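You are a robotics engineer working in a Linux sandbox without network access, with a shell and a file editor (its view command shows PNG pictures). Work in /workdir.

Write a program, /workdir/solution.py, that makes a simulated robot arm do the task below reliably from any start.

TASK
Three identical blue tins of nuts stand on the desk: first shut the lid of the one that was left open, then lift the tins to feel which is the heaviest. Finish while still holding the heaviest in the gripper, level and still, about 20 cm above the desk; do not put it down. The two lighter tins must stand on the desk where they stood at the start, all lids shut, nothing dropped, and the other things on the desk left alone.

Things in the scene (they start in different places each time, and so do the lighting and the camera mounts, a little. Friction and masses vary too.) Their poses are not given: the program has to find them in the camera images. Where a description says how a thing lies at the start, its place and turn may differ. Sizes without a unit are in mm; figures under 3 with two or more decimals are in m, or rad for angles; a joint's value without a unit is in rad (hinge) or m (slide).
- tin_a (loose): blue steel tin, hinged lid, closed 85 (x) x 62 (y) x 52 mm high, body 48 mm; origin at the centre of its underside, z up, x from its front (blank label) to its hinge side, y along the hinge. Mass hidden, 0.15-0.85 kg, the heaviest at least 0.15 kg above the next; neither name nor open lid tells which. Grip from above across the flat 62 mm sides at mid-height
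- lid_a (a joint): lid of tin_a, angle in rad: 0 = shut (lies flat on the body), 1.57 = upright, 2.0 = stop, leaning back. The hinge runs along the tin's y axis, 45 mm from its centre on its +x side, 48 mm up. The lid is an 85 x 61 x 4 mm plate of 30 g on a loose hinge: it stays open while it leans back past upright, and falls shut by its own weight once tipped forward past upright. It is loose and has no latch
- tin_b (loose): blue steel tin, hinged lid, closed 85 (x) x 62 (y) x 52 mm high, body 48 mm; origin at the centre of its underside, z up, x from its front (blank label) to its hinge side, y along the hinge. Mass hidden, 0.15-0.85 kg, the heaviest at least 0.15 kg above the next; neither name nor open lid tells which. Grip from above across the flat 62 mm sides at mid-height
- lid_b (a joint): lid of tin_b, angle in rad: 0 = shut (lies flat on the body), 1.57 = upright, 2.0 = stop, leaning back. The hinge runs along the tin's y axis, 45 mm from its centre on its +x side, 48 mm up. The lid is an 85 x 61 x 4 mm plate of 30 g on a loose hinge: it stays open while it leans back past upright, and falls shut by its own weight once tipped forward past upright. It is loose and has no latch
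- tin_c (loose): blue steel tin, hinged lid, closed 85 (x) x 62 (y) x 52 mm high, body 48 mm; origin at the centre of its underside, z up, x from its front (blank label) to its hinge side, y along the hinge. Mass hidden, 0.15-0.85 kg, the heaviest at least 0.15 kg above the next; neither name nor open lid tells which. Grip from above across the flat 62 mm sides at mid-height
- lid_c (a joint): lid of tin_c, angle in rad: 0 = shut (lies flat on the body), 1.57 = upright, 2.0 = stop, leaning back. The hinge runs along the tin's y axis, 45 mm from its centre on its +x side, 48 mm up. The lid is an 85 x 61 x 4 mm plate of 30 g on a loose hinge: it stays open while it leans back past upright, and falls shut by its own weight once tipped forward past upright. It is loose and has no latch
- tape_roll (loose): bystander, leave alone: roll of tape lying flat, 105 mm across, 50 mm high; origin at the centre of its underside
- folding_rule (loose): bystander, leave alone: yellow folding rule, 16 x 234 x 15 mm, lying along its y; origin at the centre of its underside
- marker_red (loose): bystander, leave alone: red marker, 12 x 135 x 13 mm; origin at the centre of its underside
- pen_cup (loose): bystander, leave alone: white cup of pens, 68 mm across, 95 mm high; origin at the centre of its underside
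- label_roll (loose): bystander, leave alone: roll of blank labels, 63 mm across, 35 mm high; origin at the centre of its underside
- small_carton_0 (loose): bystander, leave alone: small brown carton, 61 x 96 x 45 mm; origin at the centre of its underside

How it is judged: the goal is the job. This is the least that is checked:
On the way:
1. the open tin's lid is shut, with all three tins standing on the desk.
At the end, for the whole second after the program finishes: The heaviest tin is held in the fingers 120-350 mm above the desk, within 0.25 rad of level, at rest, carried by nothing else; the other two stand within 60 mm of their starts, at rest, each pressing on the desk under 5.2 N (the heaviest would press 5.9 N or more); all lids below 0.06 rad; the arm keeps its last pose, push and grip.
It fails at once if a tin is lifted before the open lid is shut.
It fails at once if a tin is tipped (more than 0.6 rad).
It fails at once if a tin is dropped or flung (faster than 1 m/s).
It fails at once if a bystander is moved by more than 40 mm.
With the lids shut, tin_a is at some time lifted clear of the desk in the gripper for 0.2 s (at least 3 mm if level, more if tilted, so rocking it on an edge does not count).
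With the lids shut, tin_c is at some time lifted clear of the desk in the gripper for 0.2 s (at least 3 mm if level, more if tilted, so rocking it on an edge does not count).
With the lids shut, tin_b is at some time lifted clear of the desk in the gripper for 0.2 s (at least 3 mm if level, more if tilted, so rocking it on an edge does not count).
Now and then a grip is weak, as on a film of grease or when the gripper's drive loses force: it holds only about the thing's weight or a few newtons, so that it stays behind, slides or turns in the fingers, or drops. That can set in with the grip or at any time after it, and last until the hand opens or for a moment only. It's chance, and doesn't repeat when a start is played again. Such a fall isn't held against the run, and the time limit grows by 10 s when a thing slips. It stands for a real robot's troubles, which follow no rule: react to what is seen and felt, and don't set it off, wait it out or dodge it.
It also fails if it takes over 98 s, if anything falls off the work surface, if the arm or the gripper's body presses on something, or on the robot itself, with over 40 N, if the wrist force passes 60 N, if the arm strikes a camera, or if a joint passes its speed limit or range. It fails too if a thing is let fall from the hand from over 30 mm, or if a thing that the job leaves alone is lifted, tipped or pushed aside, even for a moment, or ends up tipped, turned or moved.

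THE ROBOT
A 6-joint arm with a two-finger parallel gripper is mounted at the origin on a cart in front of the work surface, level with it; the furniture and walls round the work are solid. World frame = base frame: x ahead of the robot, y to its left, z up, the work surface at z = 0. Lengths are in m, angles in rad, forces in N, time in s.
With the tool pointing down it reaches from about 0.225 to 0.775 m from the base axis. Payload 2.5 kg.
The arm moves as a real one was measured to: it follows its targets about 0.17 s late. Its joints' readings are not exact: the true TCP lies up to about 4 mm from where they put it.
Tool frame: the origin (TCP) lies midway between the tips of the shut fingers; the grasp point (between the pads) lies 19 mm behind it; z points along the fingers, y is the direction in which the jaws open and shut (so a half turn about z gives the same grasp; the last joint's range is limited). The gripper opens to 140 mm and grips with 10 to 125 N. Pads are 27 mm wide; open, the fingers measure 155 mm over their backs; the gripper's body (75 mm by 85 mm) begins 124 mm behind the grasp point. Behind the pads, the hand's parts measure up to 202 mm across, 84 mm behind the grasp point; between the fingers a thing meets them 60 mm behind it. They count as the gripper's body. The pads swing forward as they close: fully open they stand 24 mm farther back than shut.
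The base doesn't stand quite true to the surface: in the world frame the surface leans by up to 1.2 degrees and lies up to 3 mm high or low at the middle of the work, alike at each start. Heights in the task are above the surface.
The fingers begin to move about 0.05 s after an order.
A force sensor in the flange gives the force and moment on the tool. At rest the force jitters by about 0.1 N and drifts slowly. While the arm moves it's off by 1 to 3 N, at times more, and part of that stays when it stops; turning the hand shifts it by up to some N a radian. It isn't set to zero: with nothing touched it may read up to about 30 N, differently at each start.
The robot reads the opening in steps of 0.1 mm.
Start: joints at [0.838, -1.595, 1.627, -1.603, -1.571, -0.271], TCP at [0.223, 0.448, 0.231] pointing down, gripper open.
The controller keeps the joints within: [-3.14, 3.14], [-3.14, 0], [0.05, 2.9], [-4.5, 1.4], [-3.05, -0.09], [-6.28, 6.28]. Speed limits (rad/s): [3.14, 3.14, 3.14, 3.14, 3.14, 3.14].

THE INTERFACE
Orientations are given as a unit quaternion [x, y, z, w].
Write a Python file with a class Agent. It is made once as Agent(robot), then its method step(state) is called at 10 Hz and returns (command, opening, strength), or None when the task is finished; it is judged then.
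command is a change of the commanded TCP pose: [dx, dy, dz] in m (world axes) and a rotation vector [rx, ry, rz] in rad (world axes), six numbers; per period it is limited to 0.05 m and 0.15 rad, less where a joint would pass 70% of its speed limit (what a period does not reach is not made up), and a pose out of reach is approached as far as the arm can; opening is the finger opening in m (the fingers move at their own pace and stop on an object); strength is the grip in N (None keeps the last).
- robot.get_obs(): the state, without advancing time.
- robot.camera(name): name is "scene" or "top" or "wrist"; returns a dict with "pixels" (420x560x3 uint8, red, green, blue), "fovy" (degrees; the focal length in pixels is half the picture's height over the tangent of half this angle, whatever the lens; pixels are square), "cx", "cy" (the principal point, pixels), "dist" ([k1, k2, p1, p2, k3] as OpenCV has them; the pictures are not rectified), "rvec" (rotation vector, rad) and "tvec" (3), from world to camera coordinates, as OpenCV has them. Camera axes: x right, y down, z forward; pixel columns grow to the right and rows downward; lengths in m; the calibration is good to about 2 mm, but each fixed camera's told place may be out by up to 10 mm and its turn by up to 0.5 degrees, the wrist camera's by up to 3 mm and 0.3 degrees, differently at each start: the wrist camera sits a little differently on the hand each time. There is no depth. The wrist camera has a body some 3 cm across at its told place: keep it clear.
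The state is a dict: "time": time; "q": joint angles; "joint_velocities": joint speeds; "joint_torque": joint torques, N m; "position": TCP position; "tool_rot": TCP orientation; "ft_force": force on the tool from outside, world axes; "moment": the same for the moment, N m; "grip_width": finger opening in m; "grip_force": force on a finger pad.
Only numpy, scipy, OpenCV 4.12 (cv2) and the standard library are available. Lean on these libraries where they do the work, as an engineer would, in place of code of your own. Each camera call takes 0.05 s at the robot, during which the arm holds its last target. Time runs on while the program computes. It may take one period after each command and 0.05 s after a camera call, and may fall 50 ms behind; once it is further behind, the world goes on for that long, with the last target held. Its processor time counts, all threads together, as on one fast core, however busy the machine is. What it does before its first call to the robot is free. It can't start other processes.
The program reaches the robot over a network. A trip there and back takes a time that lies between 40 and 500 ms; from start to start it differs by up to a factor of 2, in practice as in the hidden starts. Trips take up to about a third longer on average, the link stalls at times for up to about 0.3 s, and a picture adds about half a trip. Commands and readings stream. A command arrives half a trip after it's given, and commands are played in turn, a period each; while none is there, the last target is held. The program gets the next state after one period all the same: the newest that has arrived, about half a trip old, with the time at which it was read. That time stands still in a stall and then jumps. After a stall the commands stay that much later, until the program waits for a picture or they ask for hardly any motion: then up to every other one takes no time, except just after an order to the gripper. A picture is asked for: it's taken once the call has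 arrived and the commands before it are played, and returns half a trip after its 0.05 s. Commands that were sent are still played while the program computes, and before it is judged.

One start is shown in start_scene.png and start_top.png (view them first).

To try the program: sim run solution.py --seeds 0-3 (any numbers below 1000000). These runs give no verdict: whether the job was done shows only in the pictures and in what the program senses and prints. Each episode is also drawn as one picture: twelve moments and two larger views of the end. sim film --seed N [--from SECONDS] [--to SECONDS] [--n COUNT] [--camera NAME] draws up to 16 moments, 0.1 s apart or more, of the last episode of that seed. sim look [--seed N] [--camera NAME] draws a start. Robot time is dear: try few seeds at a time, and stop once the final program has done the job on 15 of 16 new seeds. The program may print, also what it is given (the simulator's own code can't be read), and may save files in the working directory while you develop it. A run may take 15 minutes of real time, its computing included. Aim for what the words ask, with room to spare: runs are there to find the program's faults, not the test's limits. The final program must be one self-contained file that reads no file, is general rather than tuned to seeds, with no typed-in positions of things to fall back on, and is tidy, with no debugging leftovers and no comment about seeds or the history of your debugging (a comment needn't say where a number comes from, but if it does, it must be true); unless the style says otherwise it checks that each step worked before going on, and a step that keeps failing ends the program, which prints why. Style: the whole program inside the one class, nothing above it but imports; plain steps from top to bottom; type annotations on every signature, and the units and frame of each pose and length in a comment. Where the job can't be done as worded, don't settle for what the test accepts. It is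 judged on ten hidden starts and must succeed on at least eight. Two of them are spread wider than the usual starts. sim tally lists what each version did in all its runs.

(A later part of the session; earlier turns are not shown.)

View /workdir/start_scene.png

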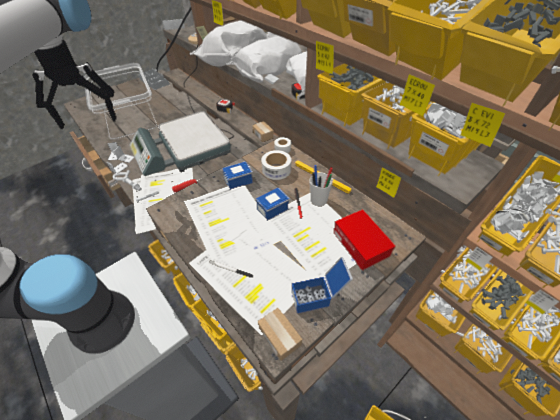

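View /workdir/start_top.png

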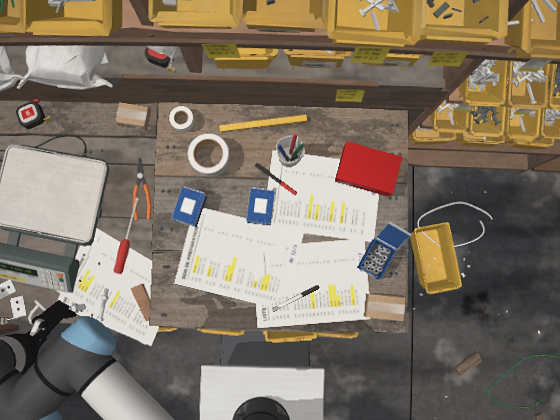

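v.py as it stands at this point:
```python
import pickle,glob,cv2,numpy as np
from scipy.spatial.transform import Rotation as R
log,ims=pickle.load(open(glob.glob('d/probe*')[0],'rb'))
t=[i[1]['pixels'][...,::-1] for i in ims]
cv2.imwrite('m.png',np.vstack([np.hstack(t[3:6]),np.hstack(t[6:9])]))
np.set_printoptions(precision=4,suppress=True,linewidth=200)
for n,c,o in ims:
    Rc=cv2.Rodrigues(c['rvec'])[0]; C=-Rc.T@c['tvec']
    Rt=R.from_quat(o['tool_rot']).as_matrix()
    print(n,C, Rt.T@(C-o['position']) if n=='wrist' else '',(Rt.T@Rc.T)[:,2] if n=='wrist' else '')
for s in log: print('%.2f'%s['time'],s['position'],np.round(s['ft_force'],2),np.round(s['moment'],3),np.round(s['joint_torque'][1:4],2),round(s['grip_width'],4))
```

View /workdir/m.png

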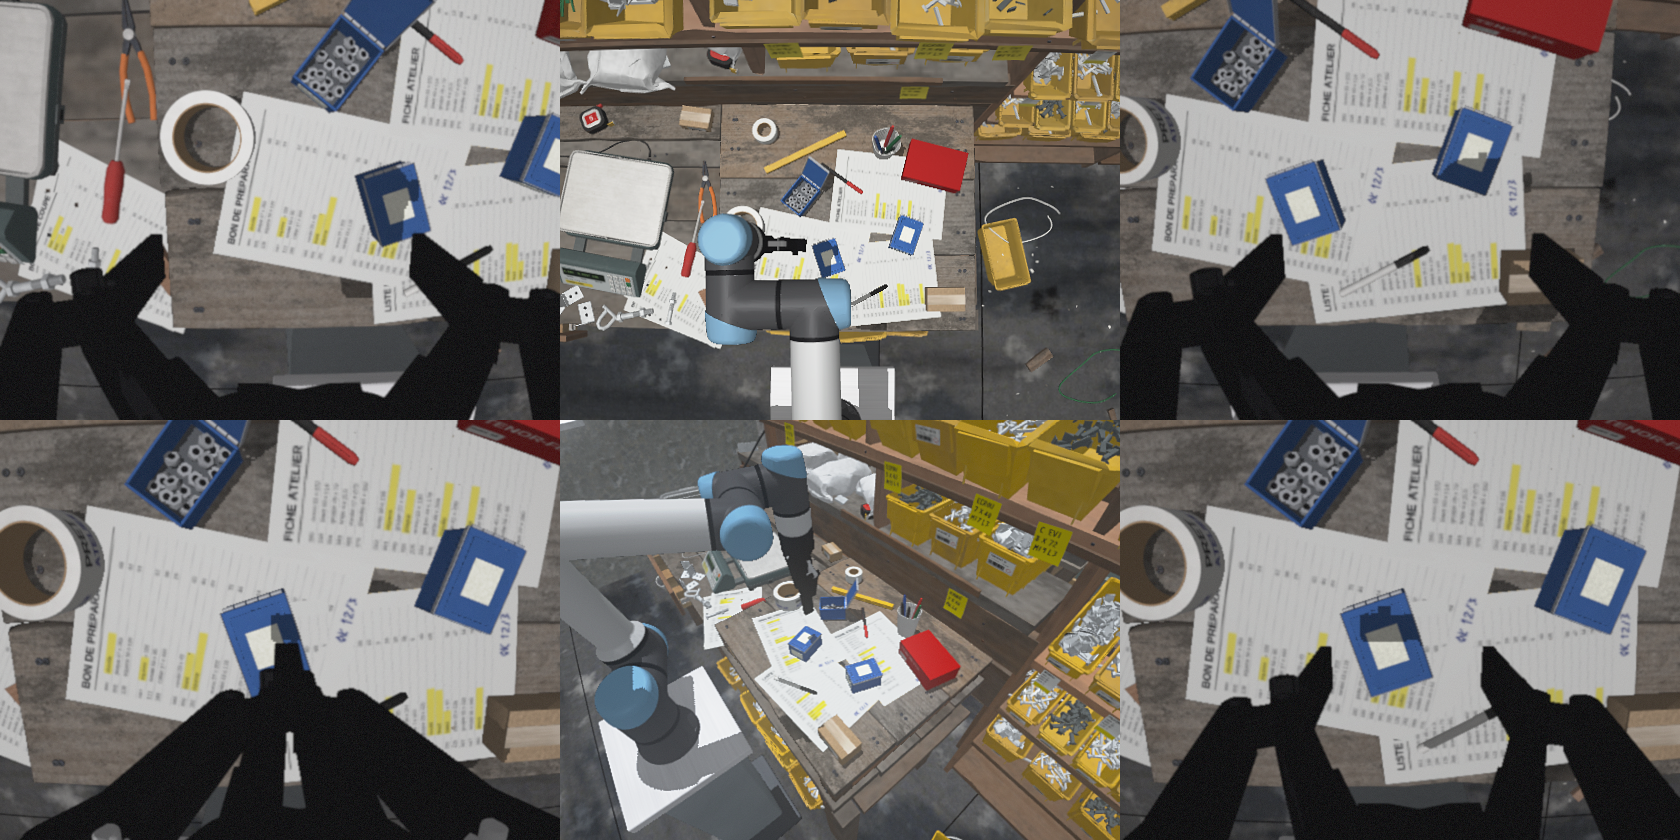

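```bash
cd /workdir; cat > v.py <<'E'
import pickle,glob,cv2,numpy as np
log,ims=pickle.load(open(glob.glob('d/probe*')[0],'rb'))
t=[i[1]['pixels'][...,::-1] for i in ims]
z=lambda a:cv2.resize(a,(560,560),interpolation=cv2.INTER_NEAREST)
cr=[t[8][150:290,200:340],t[8][90:230,405:545],t[3][0:140,280:420],t[0][140:240,200:300],t[1][130:270,220:360],t[5][100:240,290:430]]
def m(a):
    h=cv2.cvtColor(np.ascontiguousarray(a),cv2.COLOR_BGR2HSV); return cv2.cvtColor(cv2.inRange(h,(100,100,25),(122,255,255)),cv2.COLOR_GRAY2BGR)
cv2.imwrite('m.png',np.vstack([np.hstack([z(c) for c in cr[:3]]),np.hstack([z(c) for c in cr[3:]]),np.hstack([z(m(c)) for c in (cr[1],cr[2],cr[3])])]))
h=cv2.cvtColor(np.ascontiguousarray(t[0]),cv2.COLOR_BGR2HSV); print(h[345,95],h[335,100],h[245,262],h[222,350],h[170,255])
E
python3 v.py; for s in $(seq 10 33); do sim look --seed $s --camera top; done >/dev/null; python3 -c "
import cv2,numpy as np
im=[cv2.imread(f'pics/look_{i}.png')[70:340,130:440] for i in range(11,35)]
cv2.imwrite('m2.png',np.vstack([np.hstack(im[i:i+6]) for i in range(0,24,6)]))"
```

View /workdir/m.png

View /workdir/m2.png

```text
[102  88 180] [101  82  90] [108 162 167] [109 160 166] [109 155 122]
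```

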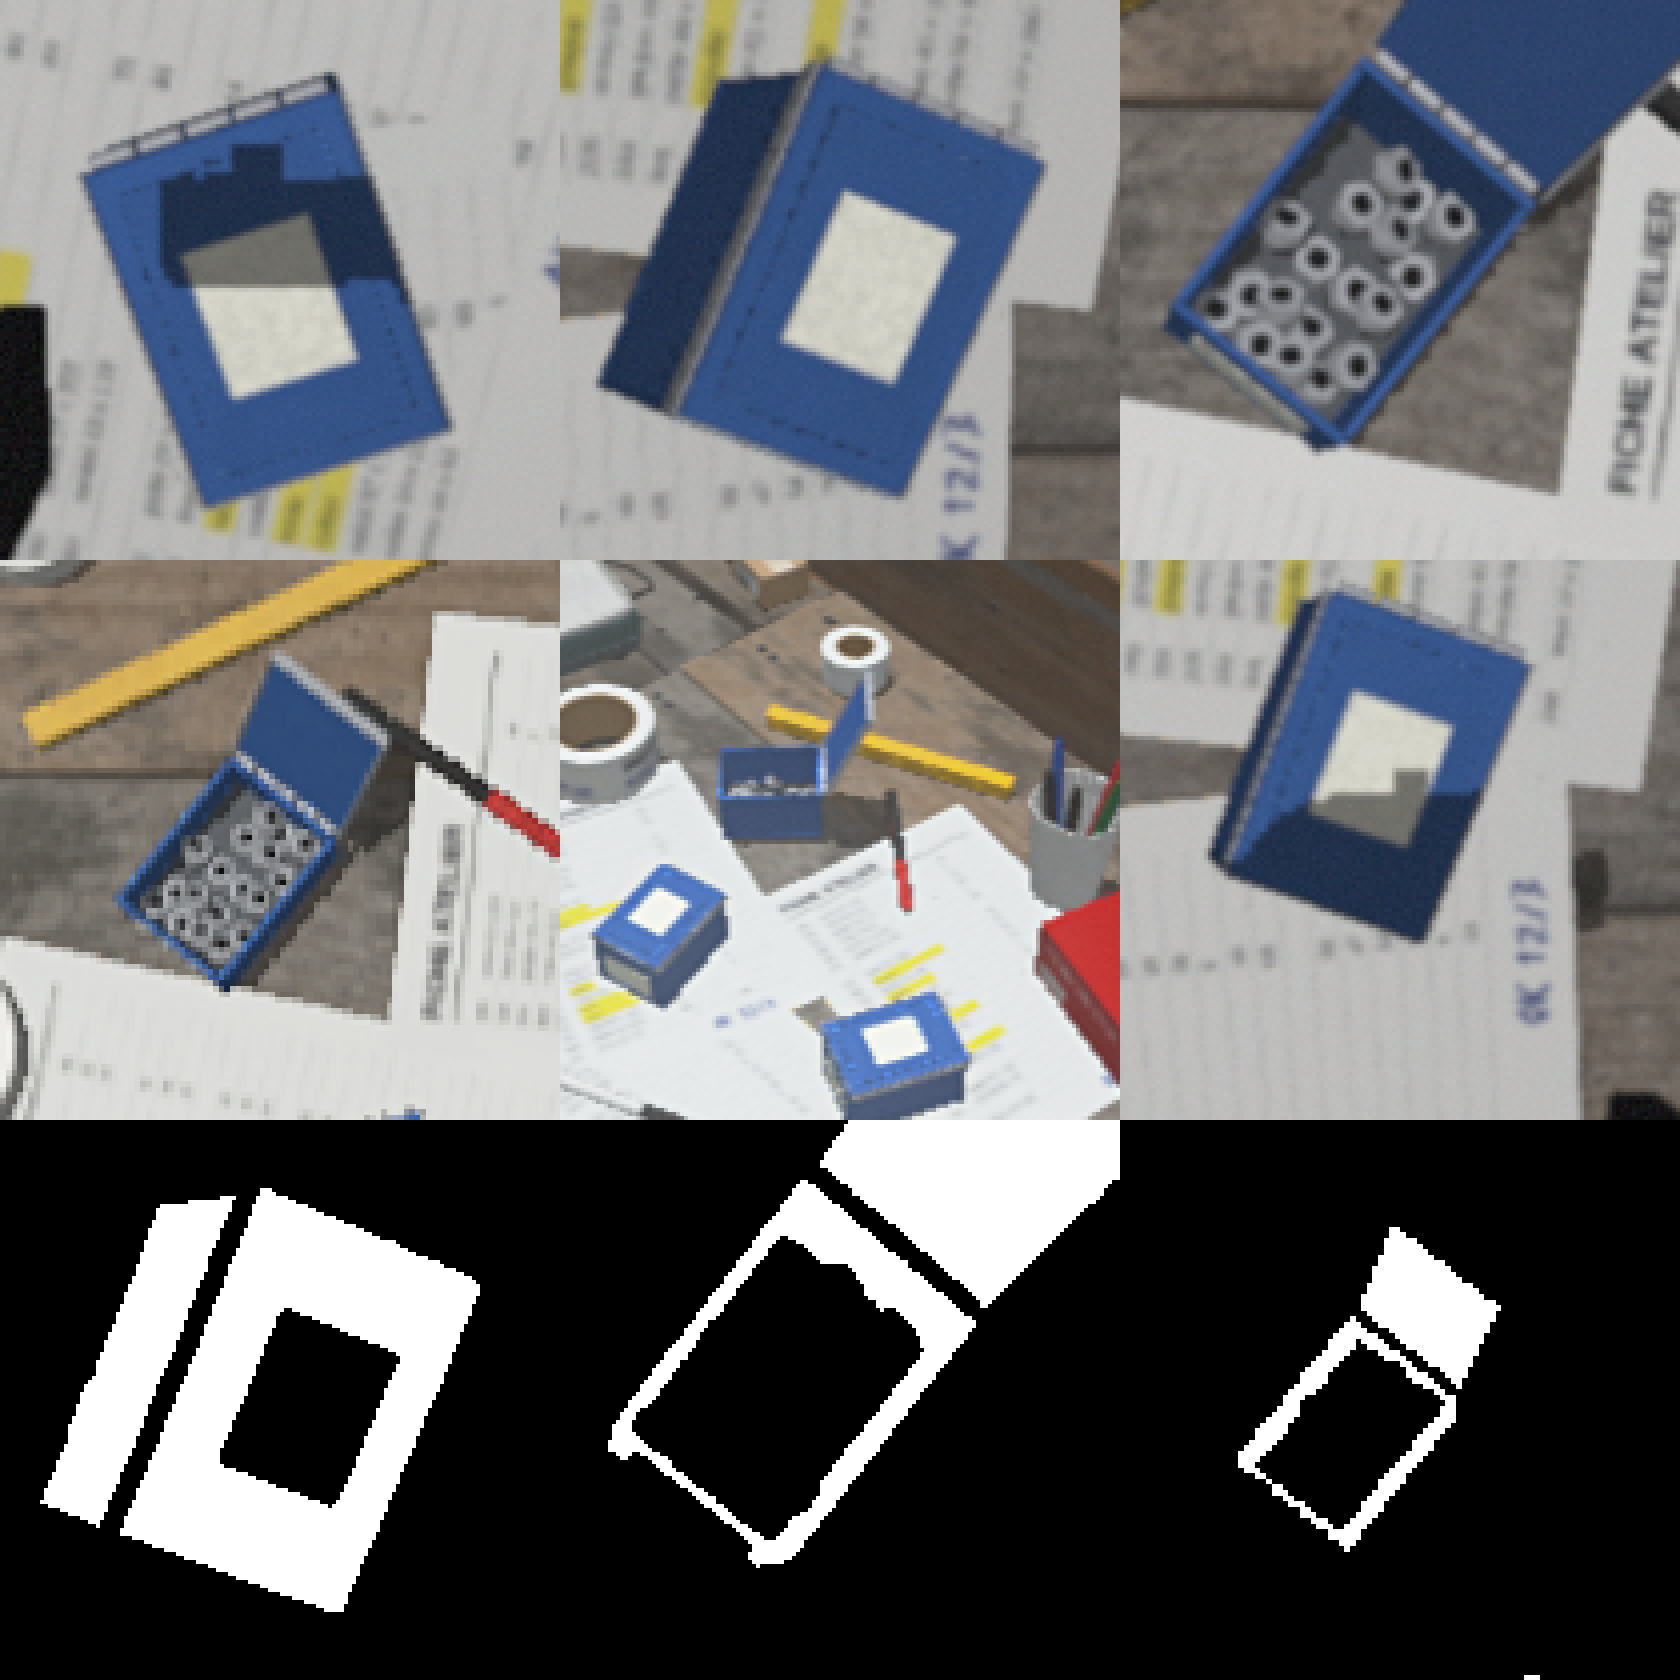

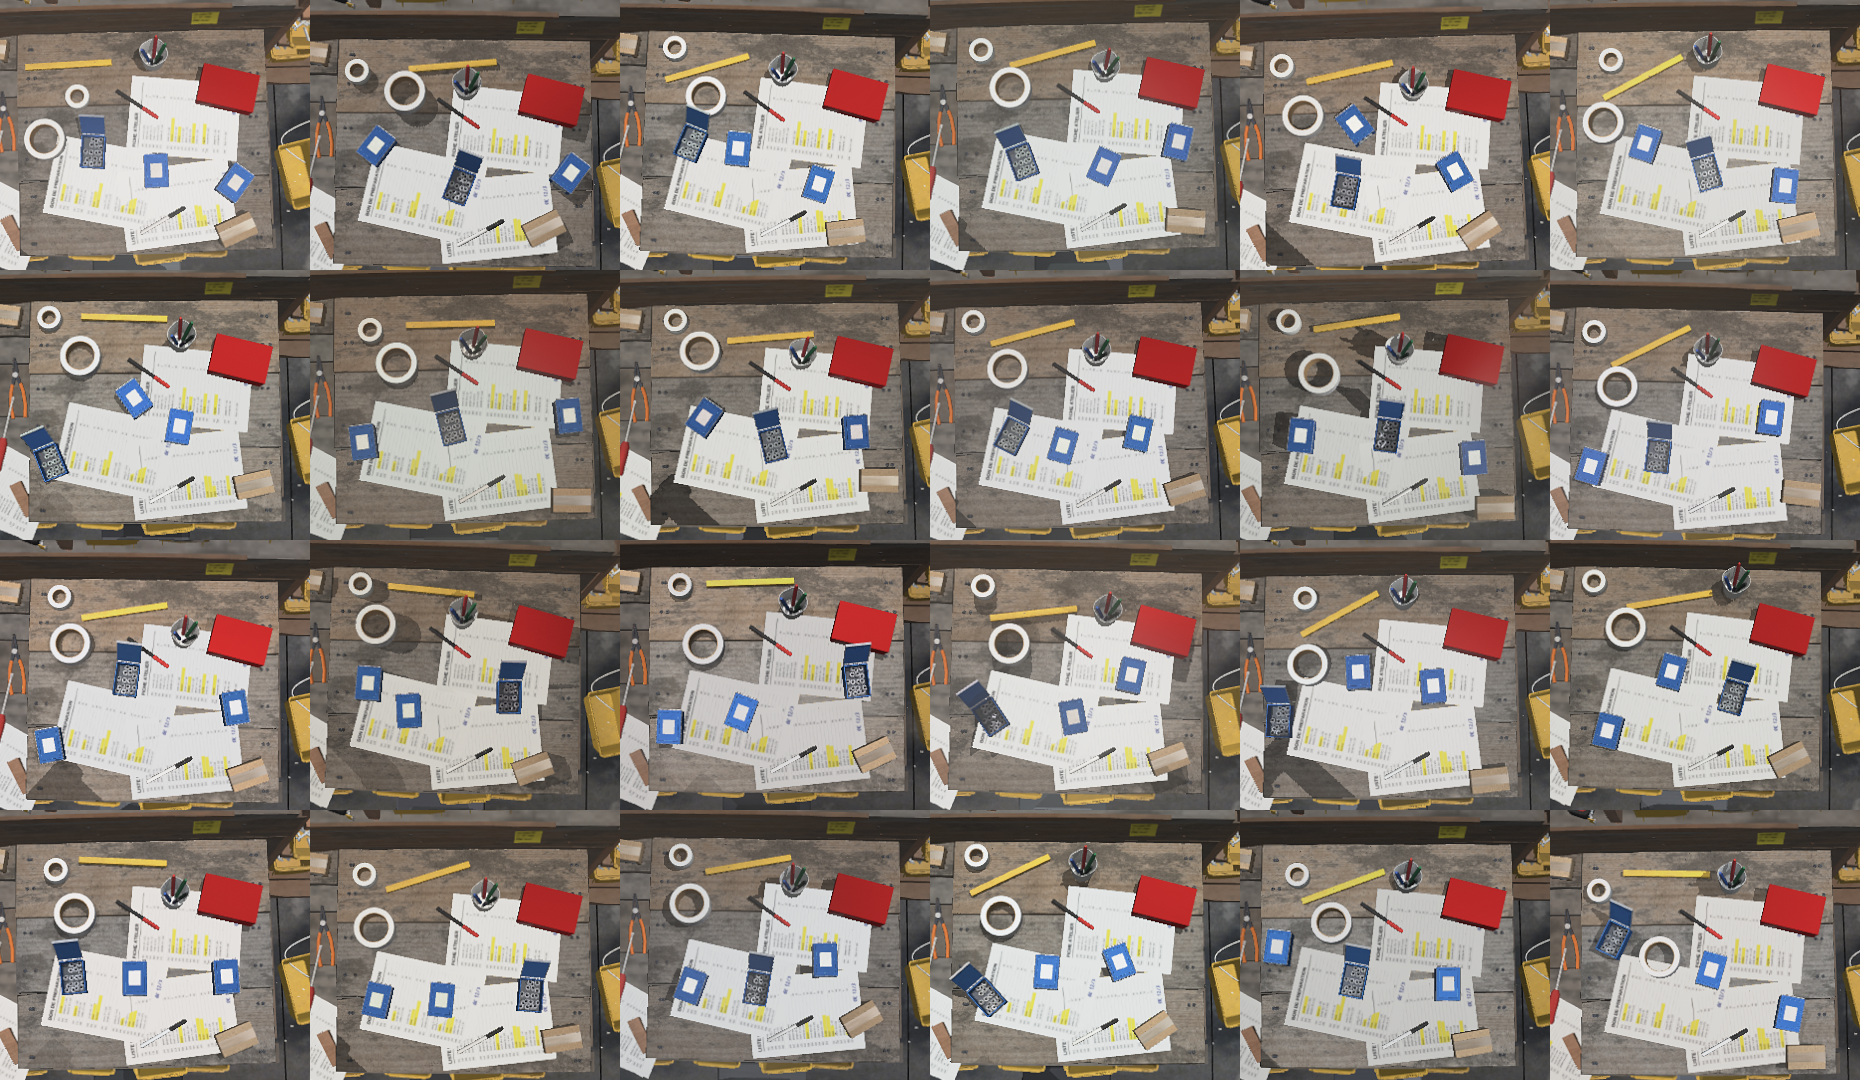

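```bash
cd /workdir; cat > v.py <<'E'
import cv2,numpy as np
im=[cv2.imread(f'pics/look_{i}.png')[70:340,130:440] for i in range(11,35)]
def m(a):
    h=cv2.cvtColor(np.ascontiguousarray(a),cv2.COLOR_BGR2HSV)
    o=np.zeros_like(a)
    for s,c in ((45,(0,0,160)),(65,(0,200,200)),(90,(255,255,255))):
        o[cv2.inRange(h,(100,s,30),(120,255,255))>0]=c
    k=o[...,1]>0; print(np.percentile(h[k],[5,50,95],axis=0).T.astype(int).tolist())
    return o
im=[m(a) for a in im]
cv2.imwrite('m2.png',np.vstack([np.hstack(im[i:i+6]) for i in range(0,24,6)]))
E
python3 v.py
```

View /workdir/m2.png

```text
[[109, 110, 111], [79, 131, 150], [107, 189, 202]]
[[108, 109, 111], [81, 159, 171], [67, 152, 166]]
[[107, 108, 110], [86, 162, 172], [62, 181, 199]]
[[109, 110, 111], [77, 130, 145], [93, 167, 183]]
[[108, 108, 111], [83, 158, 171], [85, 165, 184]]
[[109, 110, 111], [79, 133, 143], [114, 188, 203]]
[[107, 109, 110], [86, 165, 175], [64, 195, 214]]
[[108, 109, 110], [69, 125, 136], [83, 134, 145]]
[[108, 109, 111], [80, 158, 173], [60, 139, 155]]
[[108, 109, 111], [74, 134, 163], [86, 171, 184]]
[[108, 109, 111], [80, 147, 165], [89, 138, 153]]
[[109, 110, 112], [78, 139, 160], [99, 184, 199]]
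[[107, 108, 110], [89, 161, 175], [59, 175, 193]]
[[108, 108, 111], [78, 156, 168], [68, 141, 153]]
[[108, 109, 111], [86, 160, 172], [46, 190, 209]]
[[109, 110, 111], [74, 107, 124], [88, 153, 173]]
[[109, 110, 111], [82, 141, 154], [66, 167, 183]]
[[108, 108, 110], [86, 161, 172], [67, 159, 174]]
[[108, 109, 110], [80, 164, 179], [59, 169, 187]]
[[108, 109, 111], [84, 159, 172], [59, 160, 175]]
[[108, 109, 111], [79, 143, 161], [89, 160, 173]]
[[107, 108, 110], [82, 162, 173], [64, 191, 214]]
[[106, 108, 110], [88, 166, 177], [61, 181, 204]]
[[107, 108, 110], [84, 166, 175], [87, 193, 211]]
```

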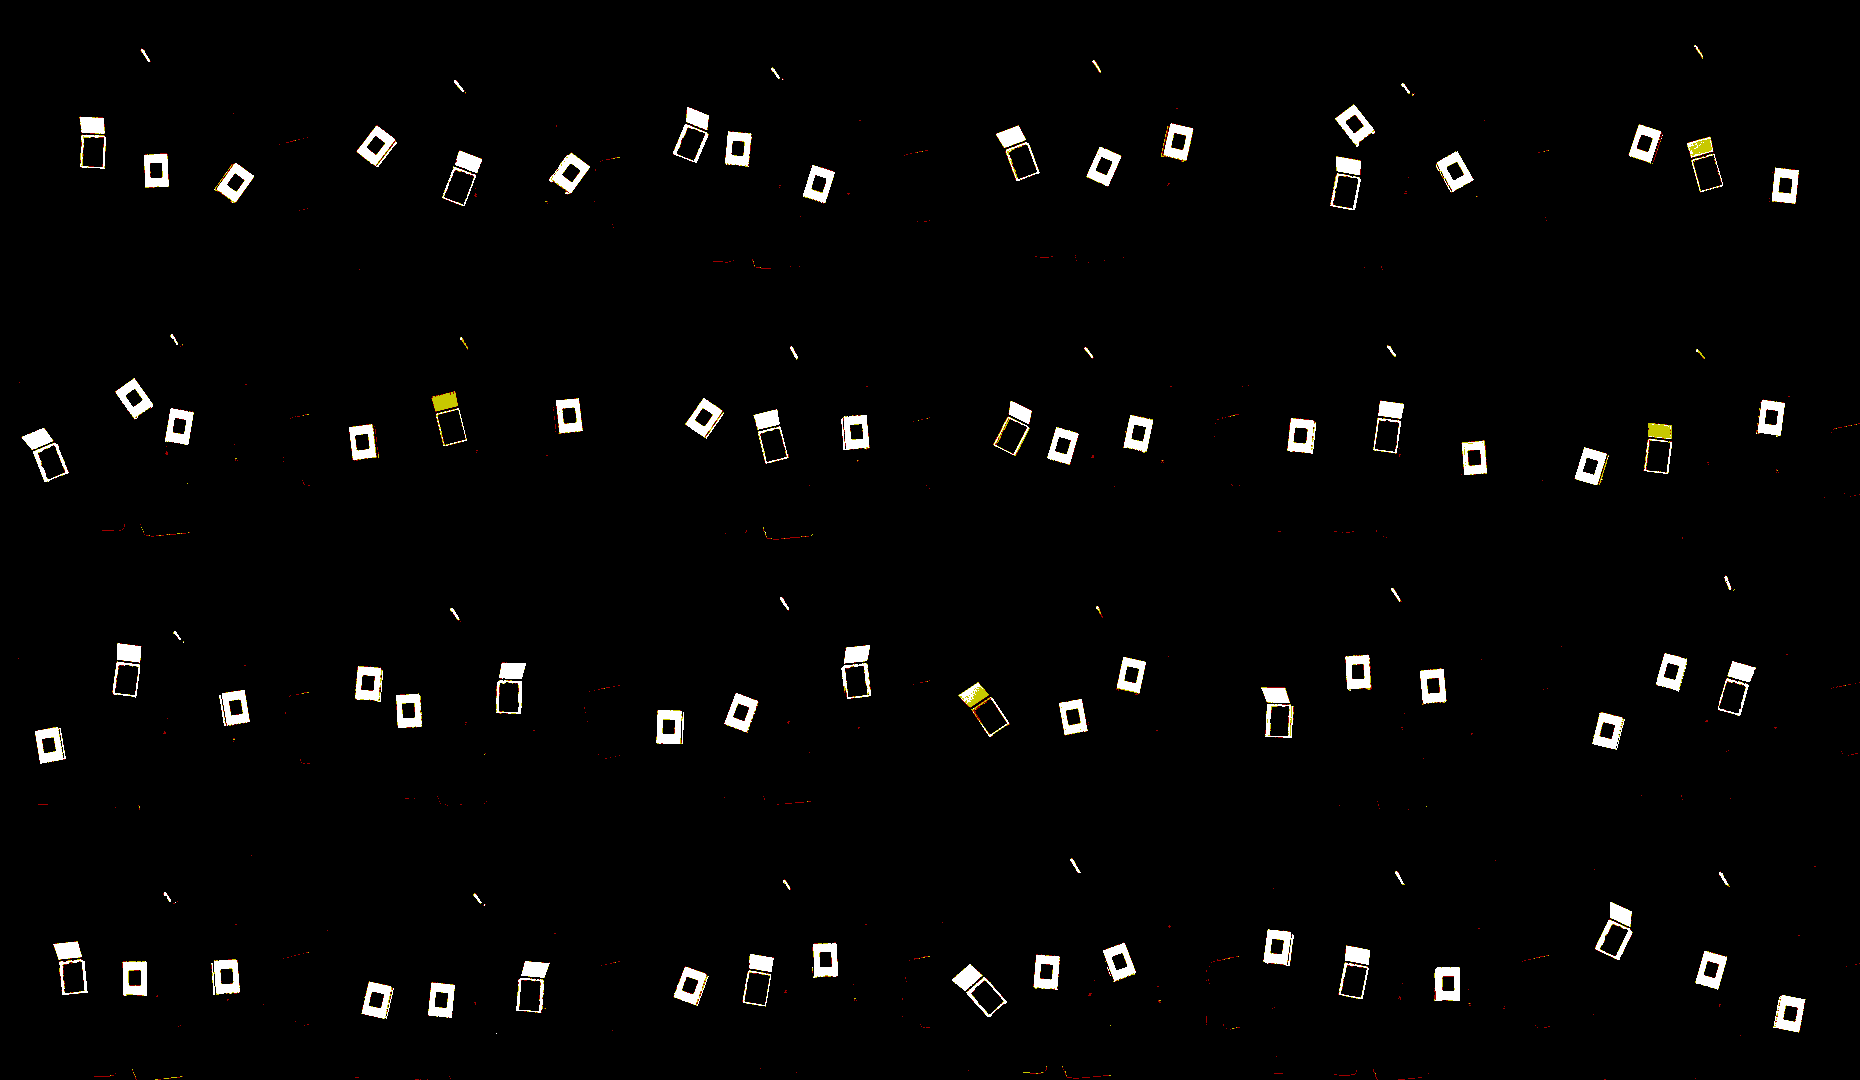

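```bash
cd /workdir; cat > v.py <<'E'
import pickle,glob,cv2,numpy as np
log,ims=pickle.load(open(glob.glob('d/probe*')[0],'rb'))
t=[cv2.resize(i[1]['pixels'][:280,130:,::-1],None,fx=3,fy=3,interpolation=cv2.INTER_CUBIC) for i in ims[:2]]
cv2.imwrite('m.png',np.vstack(t))
E
python3 v.py
```

View /workdir/m.png

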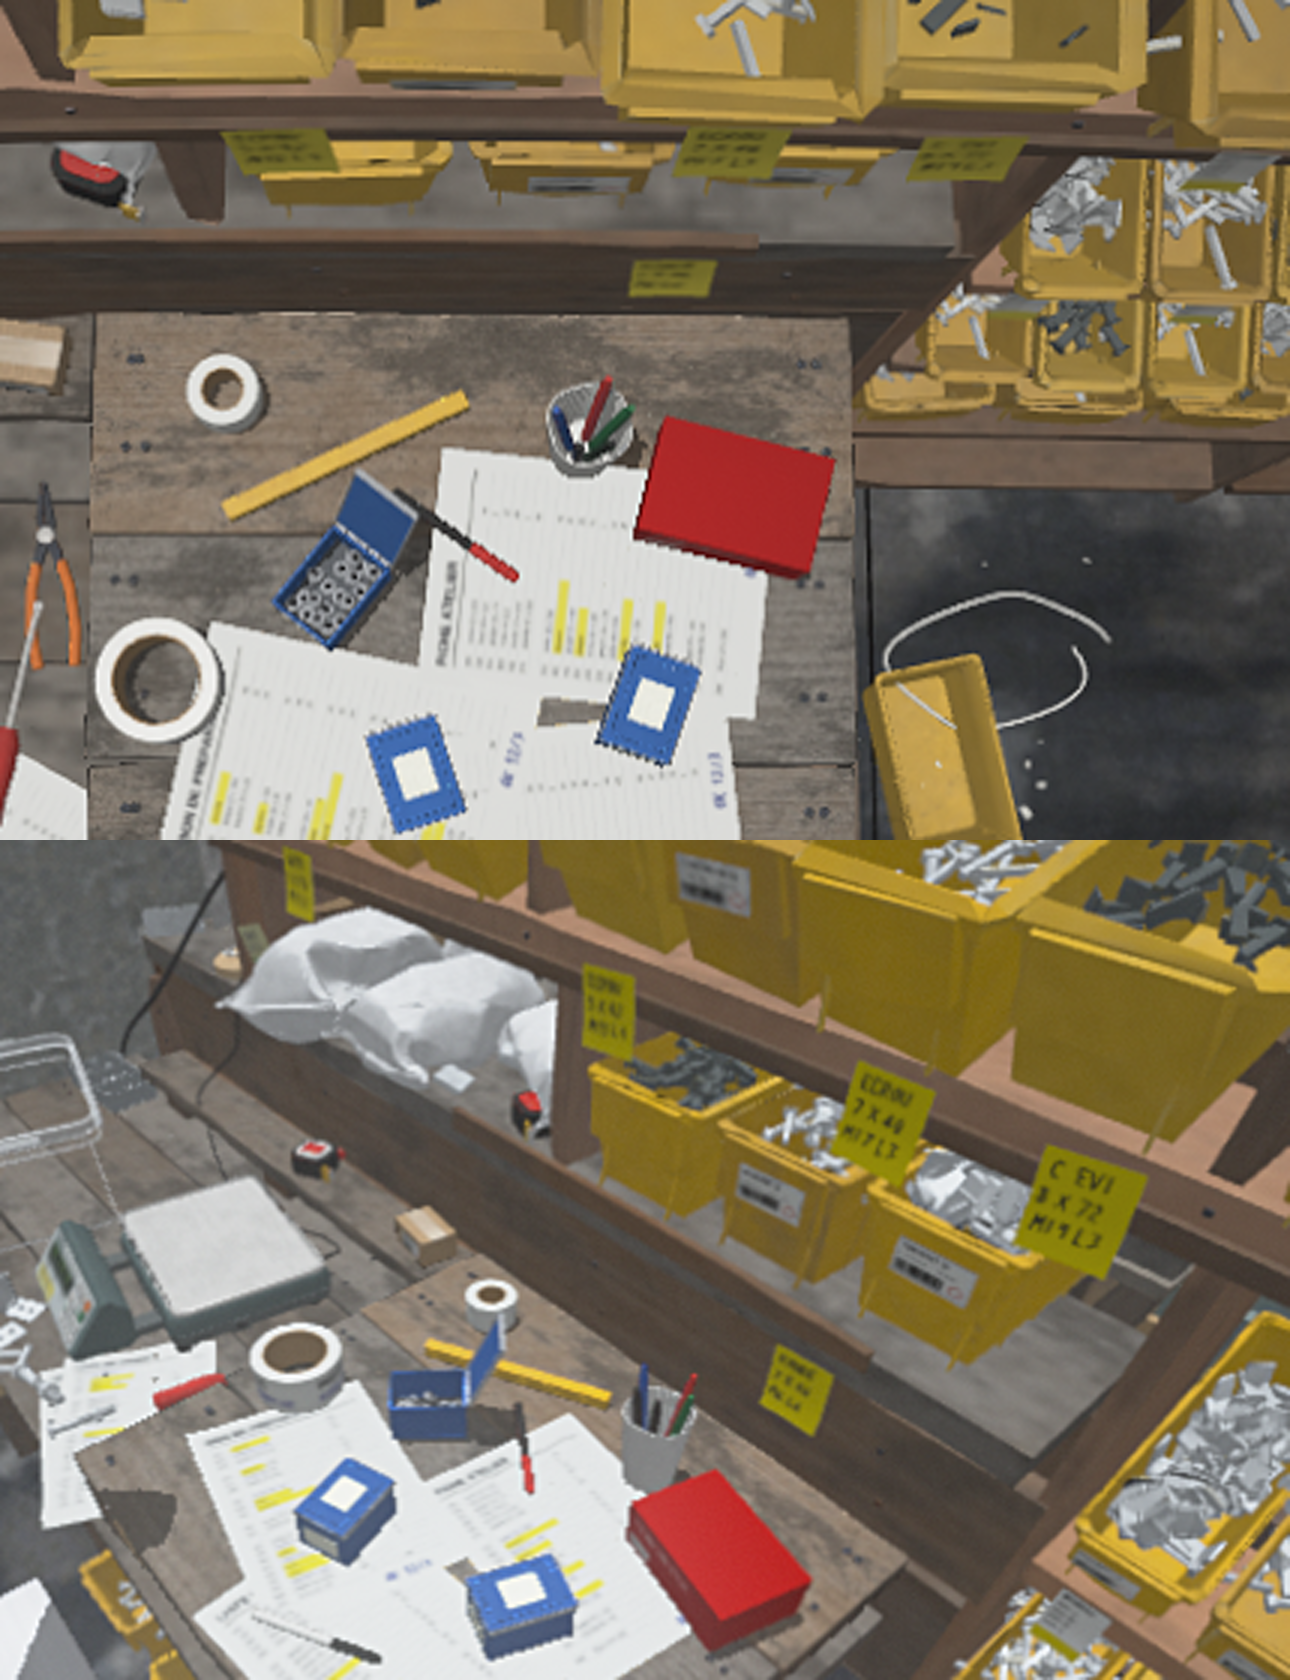

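```bash
cd /workdir; cat > v.py <<'E'
import pickle,glob,cv2,numpy as np
np.set_printoptions(precision=3,suppress=True)
log,ims=pickle.load(open(glob.glob('d/probe*')[0],'rb'))
def ray(c,u,v):
    f=210/np.tan(np.radians(c['fovy'])/2);K=np.array([[f,0,c['cx']],[0,f,c['cy']],[0,0,1]])
    n=cv2.undistortPoints(np.array([[[u/3+130,v/3]]],float),K,c['dist'])[0,0]
    R=cv2.Rodrigues(c['rvec'])[0];return -R.T@c['tvec'],R.T@np.r_[n,1]
for n,a,b in [('tag2 top right',(790,128),(935,1090)),('tag2 bl',(675,177),(833,1152)),('tag1 tl',(222,131),(583,965)),('rail end',(757,240),(868,1360)),('pen',(607,380),(693,1377)),('red',(667,418),(717,1472)),('red2',(803,572),(715,1615)),('bin',(612,112),(803,875)),('desk corner',(850,320),(905,1562)),('lidtip',(360,473),(500,1315))]:
    o1,d1=ray(ims[0][1],*a);o2,d2=ray(ims[1][1],b[0],b[1]-840)
    t=np.linalg.lstsq(np.c_[d1,-d2],o2-o1,rcond=None)[0];print(n,o1+d1*t[0],o2+d2*t[1])
E
python3 v.py
```

```text
tag2 top right [ 0.847 -0.24   0.42 ] [ 0.848 -0.242  0.421]
tag2 bl [ 0.842 -0.175  0.345] [ 0.844 -0.177  0.346]
tag1 tl [0.846 0.128 0.418] [0.845 0.129 0.418]
rail end [ 0.859 -0.264  0.165] [ 0.857 -0.261  0.164]
pen [ 0.753 -0.145  0.125] [ 0.753 -0.145  0.125]
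red [ 0.741 -0.204  0.044] [ 0.74  -0.203  0.043]
red2 [ 0.606 -0.318  0.048] [ 0.605 -0.316  0.047]
bin [ 0.804 -0.112  0.545] [ 0.809 -0.119  0.547]
desk corner [ 0.848 -0.382 -0.022] [ 0.844 -0.377 -0.024]
lidtip [0.677 0.055 0.125] [0.674 0.057 0.125]
```

```bash
cd /workdir; cat > solution.py <<'E'
"""Shut the open tin, weigh all three tins, and finish holding the heaviest."""
from collections.abc import Generator
from types import SimpleNamespace
from typing import Any

import cv2
import numpy as np
from scipy.spatial.transform import Rotation


class Agent:
    """The job is a script, `run`, that yields one command for each control period.

    Units are m, rad, N and s. The world frame is the robot's base frame, with the desk near z = 0.
    A tin's frame has its origin under its centre, z up and x towards its hinge.
    A tin is a record of: xy (m, world), yaw (rad, world heading of its x axis; up to a half turn
    when it is shut), is_open, and score (how well it matched the picture, 1 at best).
    """

    Command = tuple[np.ndarray, float, float]  # TCP change (m and rad, world), opening (m), grip (N)
    Script = Generator[Command, None, Any]
    Tin = SimpleNamespace
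    Grasp = SimpleNamespace

    PERIOD = 0.1  # s
    ATTEMPTS = 4  # tries at a step before giving up

    # The tin (m, tin frame).
    HALF_LENGTH = 0.0425
    HALF_WIDTH = 0.031
    TOP_Z = 0.051

    # TCP heights (m, world).
    HOVER_Z = 0.17  # clears an upright lid and everything else on the desk
    GRASP_Z = 0.010  # pads at the tin's mid-height
    WEIGH_Z = 0.025
    CLEAR_Z = 0.060  # fingertips just over a shut tin
    SHOW_Z = 0.205

    # Finger openings (m) and grips (N).
    WIDE = 0.14
    AROUND_TIN = 0.084
    FIRM = 50.0
    GENTLE = 15.0  # carries any tin, yet lets it slide rather than be rammed into the desk

    UPPER_ARM = 0.425  # m, shoulder to elbow
    CONTACT = 12.0  # N, a change of wrist force that means the hand has met something
    MIN_SCORE = 0.55

    def __init__(self, robot: Any) -> None:
        self.robot = robot
        self.state = robot.get_obs()
        self.position = np.array(self.state["position"])  # commanded TCP position (m, world)
        self.rotation = Rotation.from_quat(self.state["tool_rot"])  # commanded, tool to world
        self.opening = self.WIDE
        self.strength = self.FIRM
        self.script = self.run()

    def step(self, state: dict[str, Any]) -> Command | None:
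        self.state = state
        try:
            return next(self.script, None)
        except RuntimeError as reason:
            print(f"Stopped: {reason}")
            return None

    # ---------------------------------------------------------------- the job

    def run(self) -> Script:
        # 1. Find the three tins, the open one first.
        tins = self.survey()

        # 2. Shut the open lid.
        yield from self.find_shut(tins[0])

        # 3. Lift each tin and feel its weight. The last stays in the hand if it is the heaviest.
        weights = []
        for tin in tins:
            grasp = yield from self.pick_up(tin)
            weights.append(grasp.weight)
            print(f"Tin at {tin.xy.round(3)} m weighs {grasp.weight:.2f} N")
            if tin is not tins[-1] or grasp.weight < max(weights):
                yield from self.put_back(tin, grasp)
                grasp = None
        heaviest = tins[int(np.argmax(weights))]

        # 4. Hold the heaviest up, taking it again if it slips.
        for _ in range(self.ATTEMPTS):
            if grasp is None:
                grasp = yield from self.pick_up(heaviest)
            if (yield from self.hold_up(heaviest, grasp)):
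                print(f"Holding the heaviest tin, {grasp.weight:.2f} N")
                return
            print("The tin slipped on the way up")
            yield from self.put_back(heaviest, grasp)
            grasp = None
        raise RuntimeError("the heaviest tin keeps slipping")

    def survey(self) -> list[Tin]:
        """Find the tins in the top camera: the open one, then the others by their distance from it."""
        centre, half_size = np.array([0.56, 0.0]), np.array([0.32, 0.46])  # the desk (m, world)
        for _ in range(self.ATTEMPTS):
            tins = self.find_tins(self.robot.camera("top"), centre, half_size, 0.0025)[:3]
            if len(tins) == 3:
                first = max(tins, key=lambda tin: tin.is_open)
                return sorted(tins, key=lambda tin: np.linalg.norm(tin.xy - first.xy))
        raise RuntimeError(f"the top camera shows {len(tins)} tins, not 3")

    def look_at(self, tin: Tin) -> Script:
        """Hover over a tin and bring its record up to date from the wrist camera."""
        self.opening = self.WIDE
        for height in (self.HOVER_Z, self.HOVER_Z + 0.08):
            yield from self.move(self.over(tin, height), self.aligned(tin), speed=0.35)
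            yield from self.settle()
            seen = self.find_tins(self.robot.camera("wrist"), tin.xy, np.array([0.16, 0.16]), 0.002)
            seen = [other for other in seen if np.linalg.norm(other.xy - tin.xy) < 0.075]
            if seen:
                vars(tin).update(vars(seen[0]))
                return
        raise RuntimeError(f"no upright tin is to be seen near {tin.xy.round(3)} m")

    def find_shut(self, tin: Tin) -> Script:
        """Look at a tin, and shut its lid until it is seen to be shut."""
        yield from self.look_at(tin)
        for _ in range(self.ATTEMPTS):
            if tin.is_open:
                yield from self.tip_lid(tin)
                yield from self.look_at(tin)
        if tin.is_open:
            raise RuntimeError("the lid stays open")

    def tip_lid(self, tin: Tin) -> Script:
        """Reach behind the open lid with shut fingers and draw it past upright, so that it falls."""
        behind, past = 0.112, 0.030  # m, TCP along the tin's x; the open lid's edge is at 0.080
        low, high = 0.103, 0.115  # m, world; the lid's edge rises from 0.125 to 0.133 as it turns
        leaning = Rotation.from_euler("y", -0.2) * self.aligned(tin)  # keeps the wrist off the shelves
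        self.opening = 0.0
        yield from self.move(self.over(tin, self.HOVER_Z - 0.01, behind), leaning)
        yield from self.move(self.over(tin, low, behind), speed=0.12)
        yield from self.move(self.over(tin, high, past), speed=0.08)
        yield from self.move(self.over(tin, self.HOVER_Z - 0.01, past))

    def pick_up(self, tin: Tin) -> Script:
        """Grip a tin and lift it just clear of the desk. Returns the grasp.

        A grasp is a record of: weight (N), empty_force (N, world z of the wrist force with an empty
        hand) and label (the pixels that the lid's label covered in the wrist picture when gripped).
        """
        for _ in range(self.ATTEMPTS):
            yield from self.find_shut(tin)

            # Straddle the tin, and read the empty hand in the very pose in which it will be weighed.
            self.opening, self.strength = self.AROUND_TIN, self.FIRM
            yield from self.move(self.over(tin, self.CLEAR_Z + 0.01), self.aligned(tin))
            free = yield from self.lower(self.WEIGH_Z, speed=0.06)
            empty_load, empty_force = yield from self.feel()
            free = free and (yield from self.lower(self.GRASP_Z, speed=0.04))
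            if not free or not (yield from self.grip()):
                print("The fingers did not get round the tin")
                yield from self.let_go()
                continue
            grasp = SimpleNamespace(label=self.label_pixels(tin), empty_force=empty_force)

            # The weight counts only if the tin came up with the hand.
            yield from self.move(self.over(tin, self.WEIGH_Z), speed=0.04)
            load, _ = yield from self.feel()
            grasp.weight = load - empty_load
            if grasp.weight > 1.0 and self.sits_fast(tin, grasp):
                return grasp
            print("The tin slipped as it was lifted")
            yield from self.put_back(tin, grasp)
        raise RuntimeError(f"the tin at {tin.xy.round(3)} m cannot be lifted")

    def hold_up(self, tin: Tin, grasp: Grasp) -> Script:
        """Raise the gripped tin. Returns whether it is still carried, and sits as it was gripped."""
        yield from self.move(self.over(tin, self.SHOW_Z), speed=0.15)
        return (yield from self.carries(grasp)) and self.sits_fast(tin, grasp)

    def put_back(self, tin: Tin, grasp: Grasp) -> Script:
        """Stand the tin where it was taken from, unless it has fallen already, and let go."""
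        in_hand = self.position[2] < self.CLEAR_Z or (yield from self.carries(grasp))
        if in_hand and self.position[2] > self.CLEAR_Z:
            yield from self.move(self.over(tin, self.CLEAR_Z), speed=0.15)
            in_hand = yield from self.carries(grasp)
        if in_hand:
            self.strength = self.GENTLE
            yield from self.lower(self.GRASP_Z, speed=0.025)
        yield from self.let_go()

    # ---------------------------------------------------------------- moving

    def over(self, tin: Tin, height: float, along: float = 0.0) -> np.ndarray:
        """The point (m, world) at `height` (m, world) and `along` (m) the tin's x axis."""
        return np.append(tin.xy + along * np.array([np.cos(tin.yaw), np.sin(tin.yaw)]), height)

    def aligned(self, tin: Tin) -> Rotation:
        """Tool to world: pointing down, jaws across the tin, wrist camera away from the base."""
        return Rotation.from_euler("xz", [np.pi, (tin.yaw + np.pi / 2) % np.pi - np.pi / 2])

    def command(self, position: np.ndarray, rotation: Rotation) -> Command:
        """The command that takes the TCP's target to this pose (m, world) in one period."""
        change = np.append(position - self.position, (rotation * self.rotation.inv()).as_rotvec())
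        self.position, self.rotation = position, rotation
        return change, self.opening, self.strength

    def move(self, goal: np.ndarray, rotation: Rotation | None = None, speed: float = 0.2) -> Script:
        """Go straight to a TCP pose (m, world) at a mean `speed` (m/s), easing in and out."""
        start, start_rotation = self.position, self.rotation
        turn = np.zeros(3) if rotation is None else (rotation * start_rotation.inv()).as_rotvec()
        distance, angle = np.linalg.norm(goal - start), np.linalg.norm(turn)
        if distance < 1e-4 and angle < 1e-3:
            return
        periods = int(np.ceil(max(distance / (speed * self.PERIOD), angle / 0.08, 4.0)))
        mean_step = min(distance / periods, 0.03)  # m; the peak step stays under the controller's limit
        periods = max(periods, int(np.ceil(distance / max(mean_step, 1e-9) - 1e-6)))
        for share in (1 - np.cos(np.linspace(0, np.pi, periods + 1)[1:])) / 2:
            yield self.command(start + share * (goal - start), Rotation.from_rotvec(share * turn) * start_rotation)

    def lower(self, height: float, speed: float) -> Script:
        """Go straight down to `height` (m, world). Returns False if something stopped the hand."""
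        free_force = self.state["ft_force"][2]
        for command in self.move(np.append(self.position[:2], height), speed=speed):
            yield command
            if self.state["ft_force"][2] - free_force > self.CONTACT + (self.opening == 0.0) * 8.0:
                yield self.command(np.append(self.position[:2], self.state["position"][2]), self.rotation)
                return False
        return True

    def next_reading(self) -> Script:
        """Hold still until a newer state has arrived."""
        last = self.state["time"]
        while self.state["time"] <= last:
            yield self.command(self.position, self.rotation)

    def settle(self) -> Script:
        """Wait until the arm has come to rest at its target."""
        deadline = self.state["time"] + 4.0
        while self.state["time"] < deadline:
            yield from self.next_reading()
            error = np.linalg.norm(self.state["position"] - self.position)
            if error < 0.001 and np.abs(self.state["joint_velocities"]).max() < 0.01:
                return
        raise RuntimeError(f"the arm does not reach {self.position.round(3)} m")

    def grip(self) -> Script:
        """Shut the fingers. Returns whether they stopped at the width of a tin."""
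        yield from self.settle()
        self.opening = 0.0
        deadline = self.state["time"] + 2.5
        while self.state["time"] < deadline:
            before = self.state["grip_width"]
            yield from self.next_reading()
            width = self.state["grip_width"]
            if abs(width - before) < 0.0003 and abs(width - 2 * self.HALF_WIDTH) < 0.005:
                return True
        return False

    def let_go(self) -> Script:
        """Open the fingers just clear of the tin and go straight up."""
        yield from self.settle()
        self.opening = self.AROUND_TIN
        deadline = self.state["time"] + 2.5
        while self.state["grip_width"] < self.AROUND_TIN - 0.004:
            if self.state["time"] > deadline:
                raise RuntimeError("the fingers do not open")
            yield from self.next_reading()
        yield from self.move(np.append(self.position[:2], max(self.position[2], self.HOVER_Z - 0.02)))

    # ---------------------------------------------------------------- feeling

    def feel(self) -> Script:
        """At rest, return the load on the TCP by the joint torques, and the wrist's z force (both N).

        Each has an offset, so only differences count. The torques are used for weighing, as the
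        wrist sensor's offset shifts with every move.
        """
        yield from self.settle()
        loads, forces = [], []
        for _ in range(6):
            yield from self.next_reading()
            base, shoulder = self.state["q"][:2]
            reach = np.dot(self.state["position"][:2], [np.cos(base), np.sin(base)])
            levers = np.array([reach, reach - self.UPPER_ARM * np.cos(shoulder)])  # m, shoulder and elbow
            loads.append(-np.dot(levers, self.state["joint_torque"][1:3]) / np.dot(levers, levers))
            forces.append(self.state["ft_force"][2])
        return float(np.median(loads)), float(np.median(forces))

    def carries(self, grasp: Grasp) -> Script:
        """Return whether the wrist still feels the tin's weight."""
        _, force = yield from self.feel()
        return grasp.empty_force - force > grasp.weight / 2

    # ---------------------------------------------------------------- seeing

    def blue_mask(self, picture: dict[str, Any]) -> np.ndarray:
        """1 where a pixel has the tins' blue, 0 elsewhere."""
        hsv = cv2.cvtColor(picture["pixels"], cv2.COLOR_RGB2HSV)
        return cv2.inRange(hsv, (103, 55, 25), (116, 255, 255)) // 255

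    def project(self, picture: dict[str, Any], points: np.ndarray) -> np.ndarray:
        """The pixels (column, row) at which points (m, world) appear."""
        focal = picture["pixels"].shape[0] / 2 / np.tan(np.radians(picture["fovy"]) / 2)
        matrix = np.array([[focal, 0, picture["cx"]], [0, focal, picture["cy"]], [0, 0, 1]])
        return cv2.projectPoints(points, picture["rvec"], picture["tvec"], matrix, picture["dist"])[0][:, 0]

    def template(self, is_open: bool, yaw: float, cell: float) -> np.ndarray:
        """A tin seen from above at `yaw` (rad, world), on a grid of `cell` (m) with rows along world x.

        The weights are positive where it is blue and negative where not; a perfect match sums to 1.
        """
        count = int(0.082 / cell) if is_open else int(0.064 / cell)
        rows, columns = np.mgrid[-count:count + 1, -count:count + 1].astype(np.float32) * cell
        x = rows * np.cos(yaw) + columns * np.sin(yaw)  # m, tin frame
        y = columns * np.cos(yaw) - rows * np.sin(yaw)

        def box(half_x: float, half_y: float, centre_x: float = 0.0) -> np.ndarray:
            inside = np.minimum(half_x - np.abs(x - centre_x), half_y - np.abs(y))
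            return np.clip(inside / cell + 0.5, 0, 1)

        def body(margin: float) -> np.ndarray:
            return box(self.HALF_LENGTH + margin, self.HALF_WIDTH + margin)

        surround = body(0.007) - body(0.0)
        if is_open:
            rim, lid, nuts = body(0.0) - body(-0.003), box(0.012, 0.028, 0.061), body(-0.012)
            parts = [(rim, 0.6), (lid, 0.4), (nuts, -0.5), (surround * (x < 0.04), -0.4)]
        else:
            label = box(0.019, 0.015)
            parts = [(body(0.0) - label, 1.0), (label, -0.5), (surround, -0.5)]
        return sum(weight * part / part.sum() for part, weight in parts).astype(np.float32)

    def find_tins(self, picture: dict[str, Any], centre: np.ndarray, half_size: np.ndarray, cell: float) -> list[Tin]:
        """The upright tins within a rectangle (m, world x and y), best match first."""
        # Redraw the blue pixels as a map of the plane of the tins' tops, `cell` (m) to the pixel.
        corner, shape = centre - half_size, (2 * half_size / cell).astype(int)
        xs, ys = np.meshgrid(*(np.linspace(-0.5, n - 0.5, 2 * 16 + 1)[1::2] for n in shape), indexing="ij")
        return []

    def label_pixels(self, tin: Tin) -> np.ndarray:
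        """The wrist picture's patch that is not blue and lies where a gripped tin's label does."""
        picture = self.robot.camera("wrist")
        label = self.position + [0.0, 0.0, self.TOP_Z - self.GRASP_Z]  # m, world
        column, row = self.project(picture, label[None])[0].round().astype(int)
        _, patches = cv2.connectedComponents(1 - self.blue_mask(picture), connectivity=4)
        return patches == patches[row, column]

    def sits_fast(self, tin: Tin, grasp: Grasp) -> bool:
        """Whether the tin has neither slid nor turned in the fingers since it was gripped."""
        label = self.label_pixels(tin)
        return (label & grasp.label).sum() > 0.9 * (label | grasp.label).sum()
E
python3 - <<'E'
s=open('solution.py').read()
a=s.index("        # Redraw the blue pixels"); b=s.index("    def label_pixels")
s=s[:a]+'''        # Redraw the blue pixels as a map of the plane of the tins' tops, `cell` (m) to the pixel.
        corner, shape = centre - half_size, (2 * half_size / cell).astype(int)
        grid = corner + cell * np.indices(shape).reshape(2, -1).T
        pixels = self.project(picture, np.column_stack([grid, np.full(len(grid), self.TOP_Z)]))
        pixels = pixels.reshape(*shape, 2).astype(np.float32)
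        blue = cv2.remap(self.blue_mask(picture).astype(np.float32), pixels, None, cv2.INTER_LINEAR)

        # Score every place, at every turn, as a shut tin and as an open one.
        turns = np.radians(np.arange(-90, 270, 6))
        kinds = [(False, yaw) for yaw in turns[:30]] + [(True, yaw) for yaw in turns]
        scores = np.array([cv2.filter2D(blue, -1, self.template(is_open, yaw, cell), borderType=cv2.BORDER_CONSTANT)
                           for is_open, yaw in kinds])
        best = scores.max(axis=0)

        # Take the peaks in turn, and refine each between the steps of the search.
        tins = []
        while best.max() > self.MIN_SCORE:
            row, column = np.unravel_index(best.argmax(), best.shape)
            is_open, yaw = kinds[scores[:, row, column].argmax()]

            def mismatch(pose: np.ndarray) -> float:
                weights = self.template(is_open, pose[2], cell)
                return -float((weights * cv2.getRectSubPix(blue, weights.shape, (pose[1], pose[0]))).sum())

            start = np.array([row, column, yaw])
            simplex = start + np.vstack([np.zeros(3), np.diag([0.7, 0.7, 0.04])])
            fit = minimize(mismatch, start, method="Nelder-Mead", options={"initial_simplex": simplex, "maxfev": 50})
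            tins.append(SimpleNamespace(xy=corner + cell * fit.x[:2], yaw=fit.x[2], is_open=is_open, score=-fit.fun))
            cv2.circle(best, (int(column), int(row)), int(0.06 / cell), 0.0, -1)
        return tins

'''+s[b:]
s=s.replace("from scipy.spatial","from scipy.optimize import minimize\nfrom scipy.spatial")
open('solution.py','w').write(s)
E
cat > t.py <<'E'
import pickle,glob,cv2,numpy as np,time
from solution import Agent
np.set_printoptions(precision=4,suppress=True)
log,ims=pickle.load(open(glob.glob('d/probe*')[0],'rb'))
A=Agent.__new__(Agent); A.MIN_SCORE=0.3
f=lambda ts:' | '.join('%s %.2f %d s%.2f'%(t.xy,t.yaw,t.is_open,t.score) for t in ts)
for n,c,o in ims:
    t=time.process_time(); ts=A.find_tins(c,np.array([.56,0]),np.array([.32,.46]),.0025); print(n,'%.2f'%(time.process_time()-t),f(ts))
t=time.process_time(); print(f(A.find_tins(ims[8][1],np.array([.44,0]),np.array([.16,.16]),.002)),time.process_time()-t)
for i in list(range(1,9))+list(range(11,35)):
    c=dict(ims[0][1]);c['pixels']=cv2.imread(f'pics/look_{i}.png')[...,::-1].copy()
    print(i,f(A.find_tins(c,np.array([.56,0]),np.array([.32,.46]),.0025)))
E
python3 t.py
```

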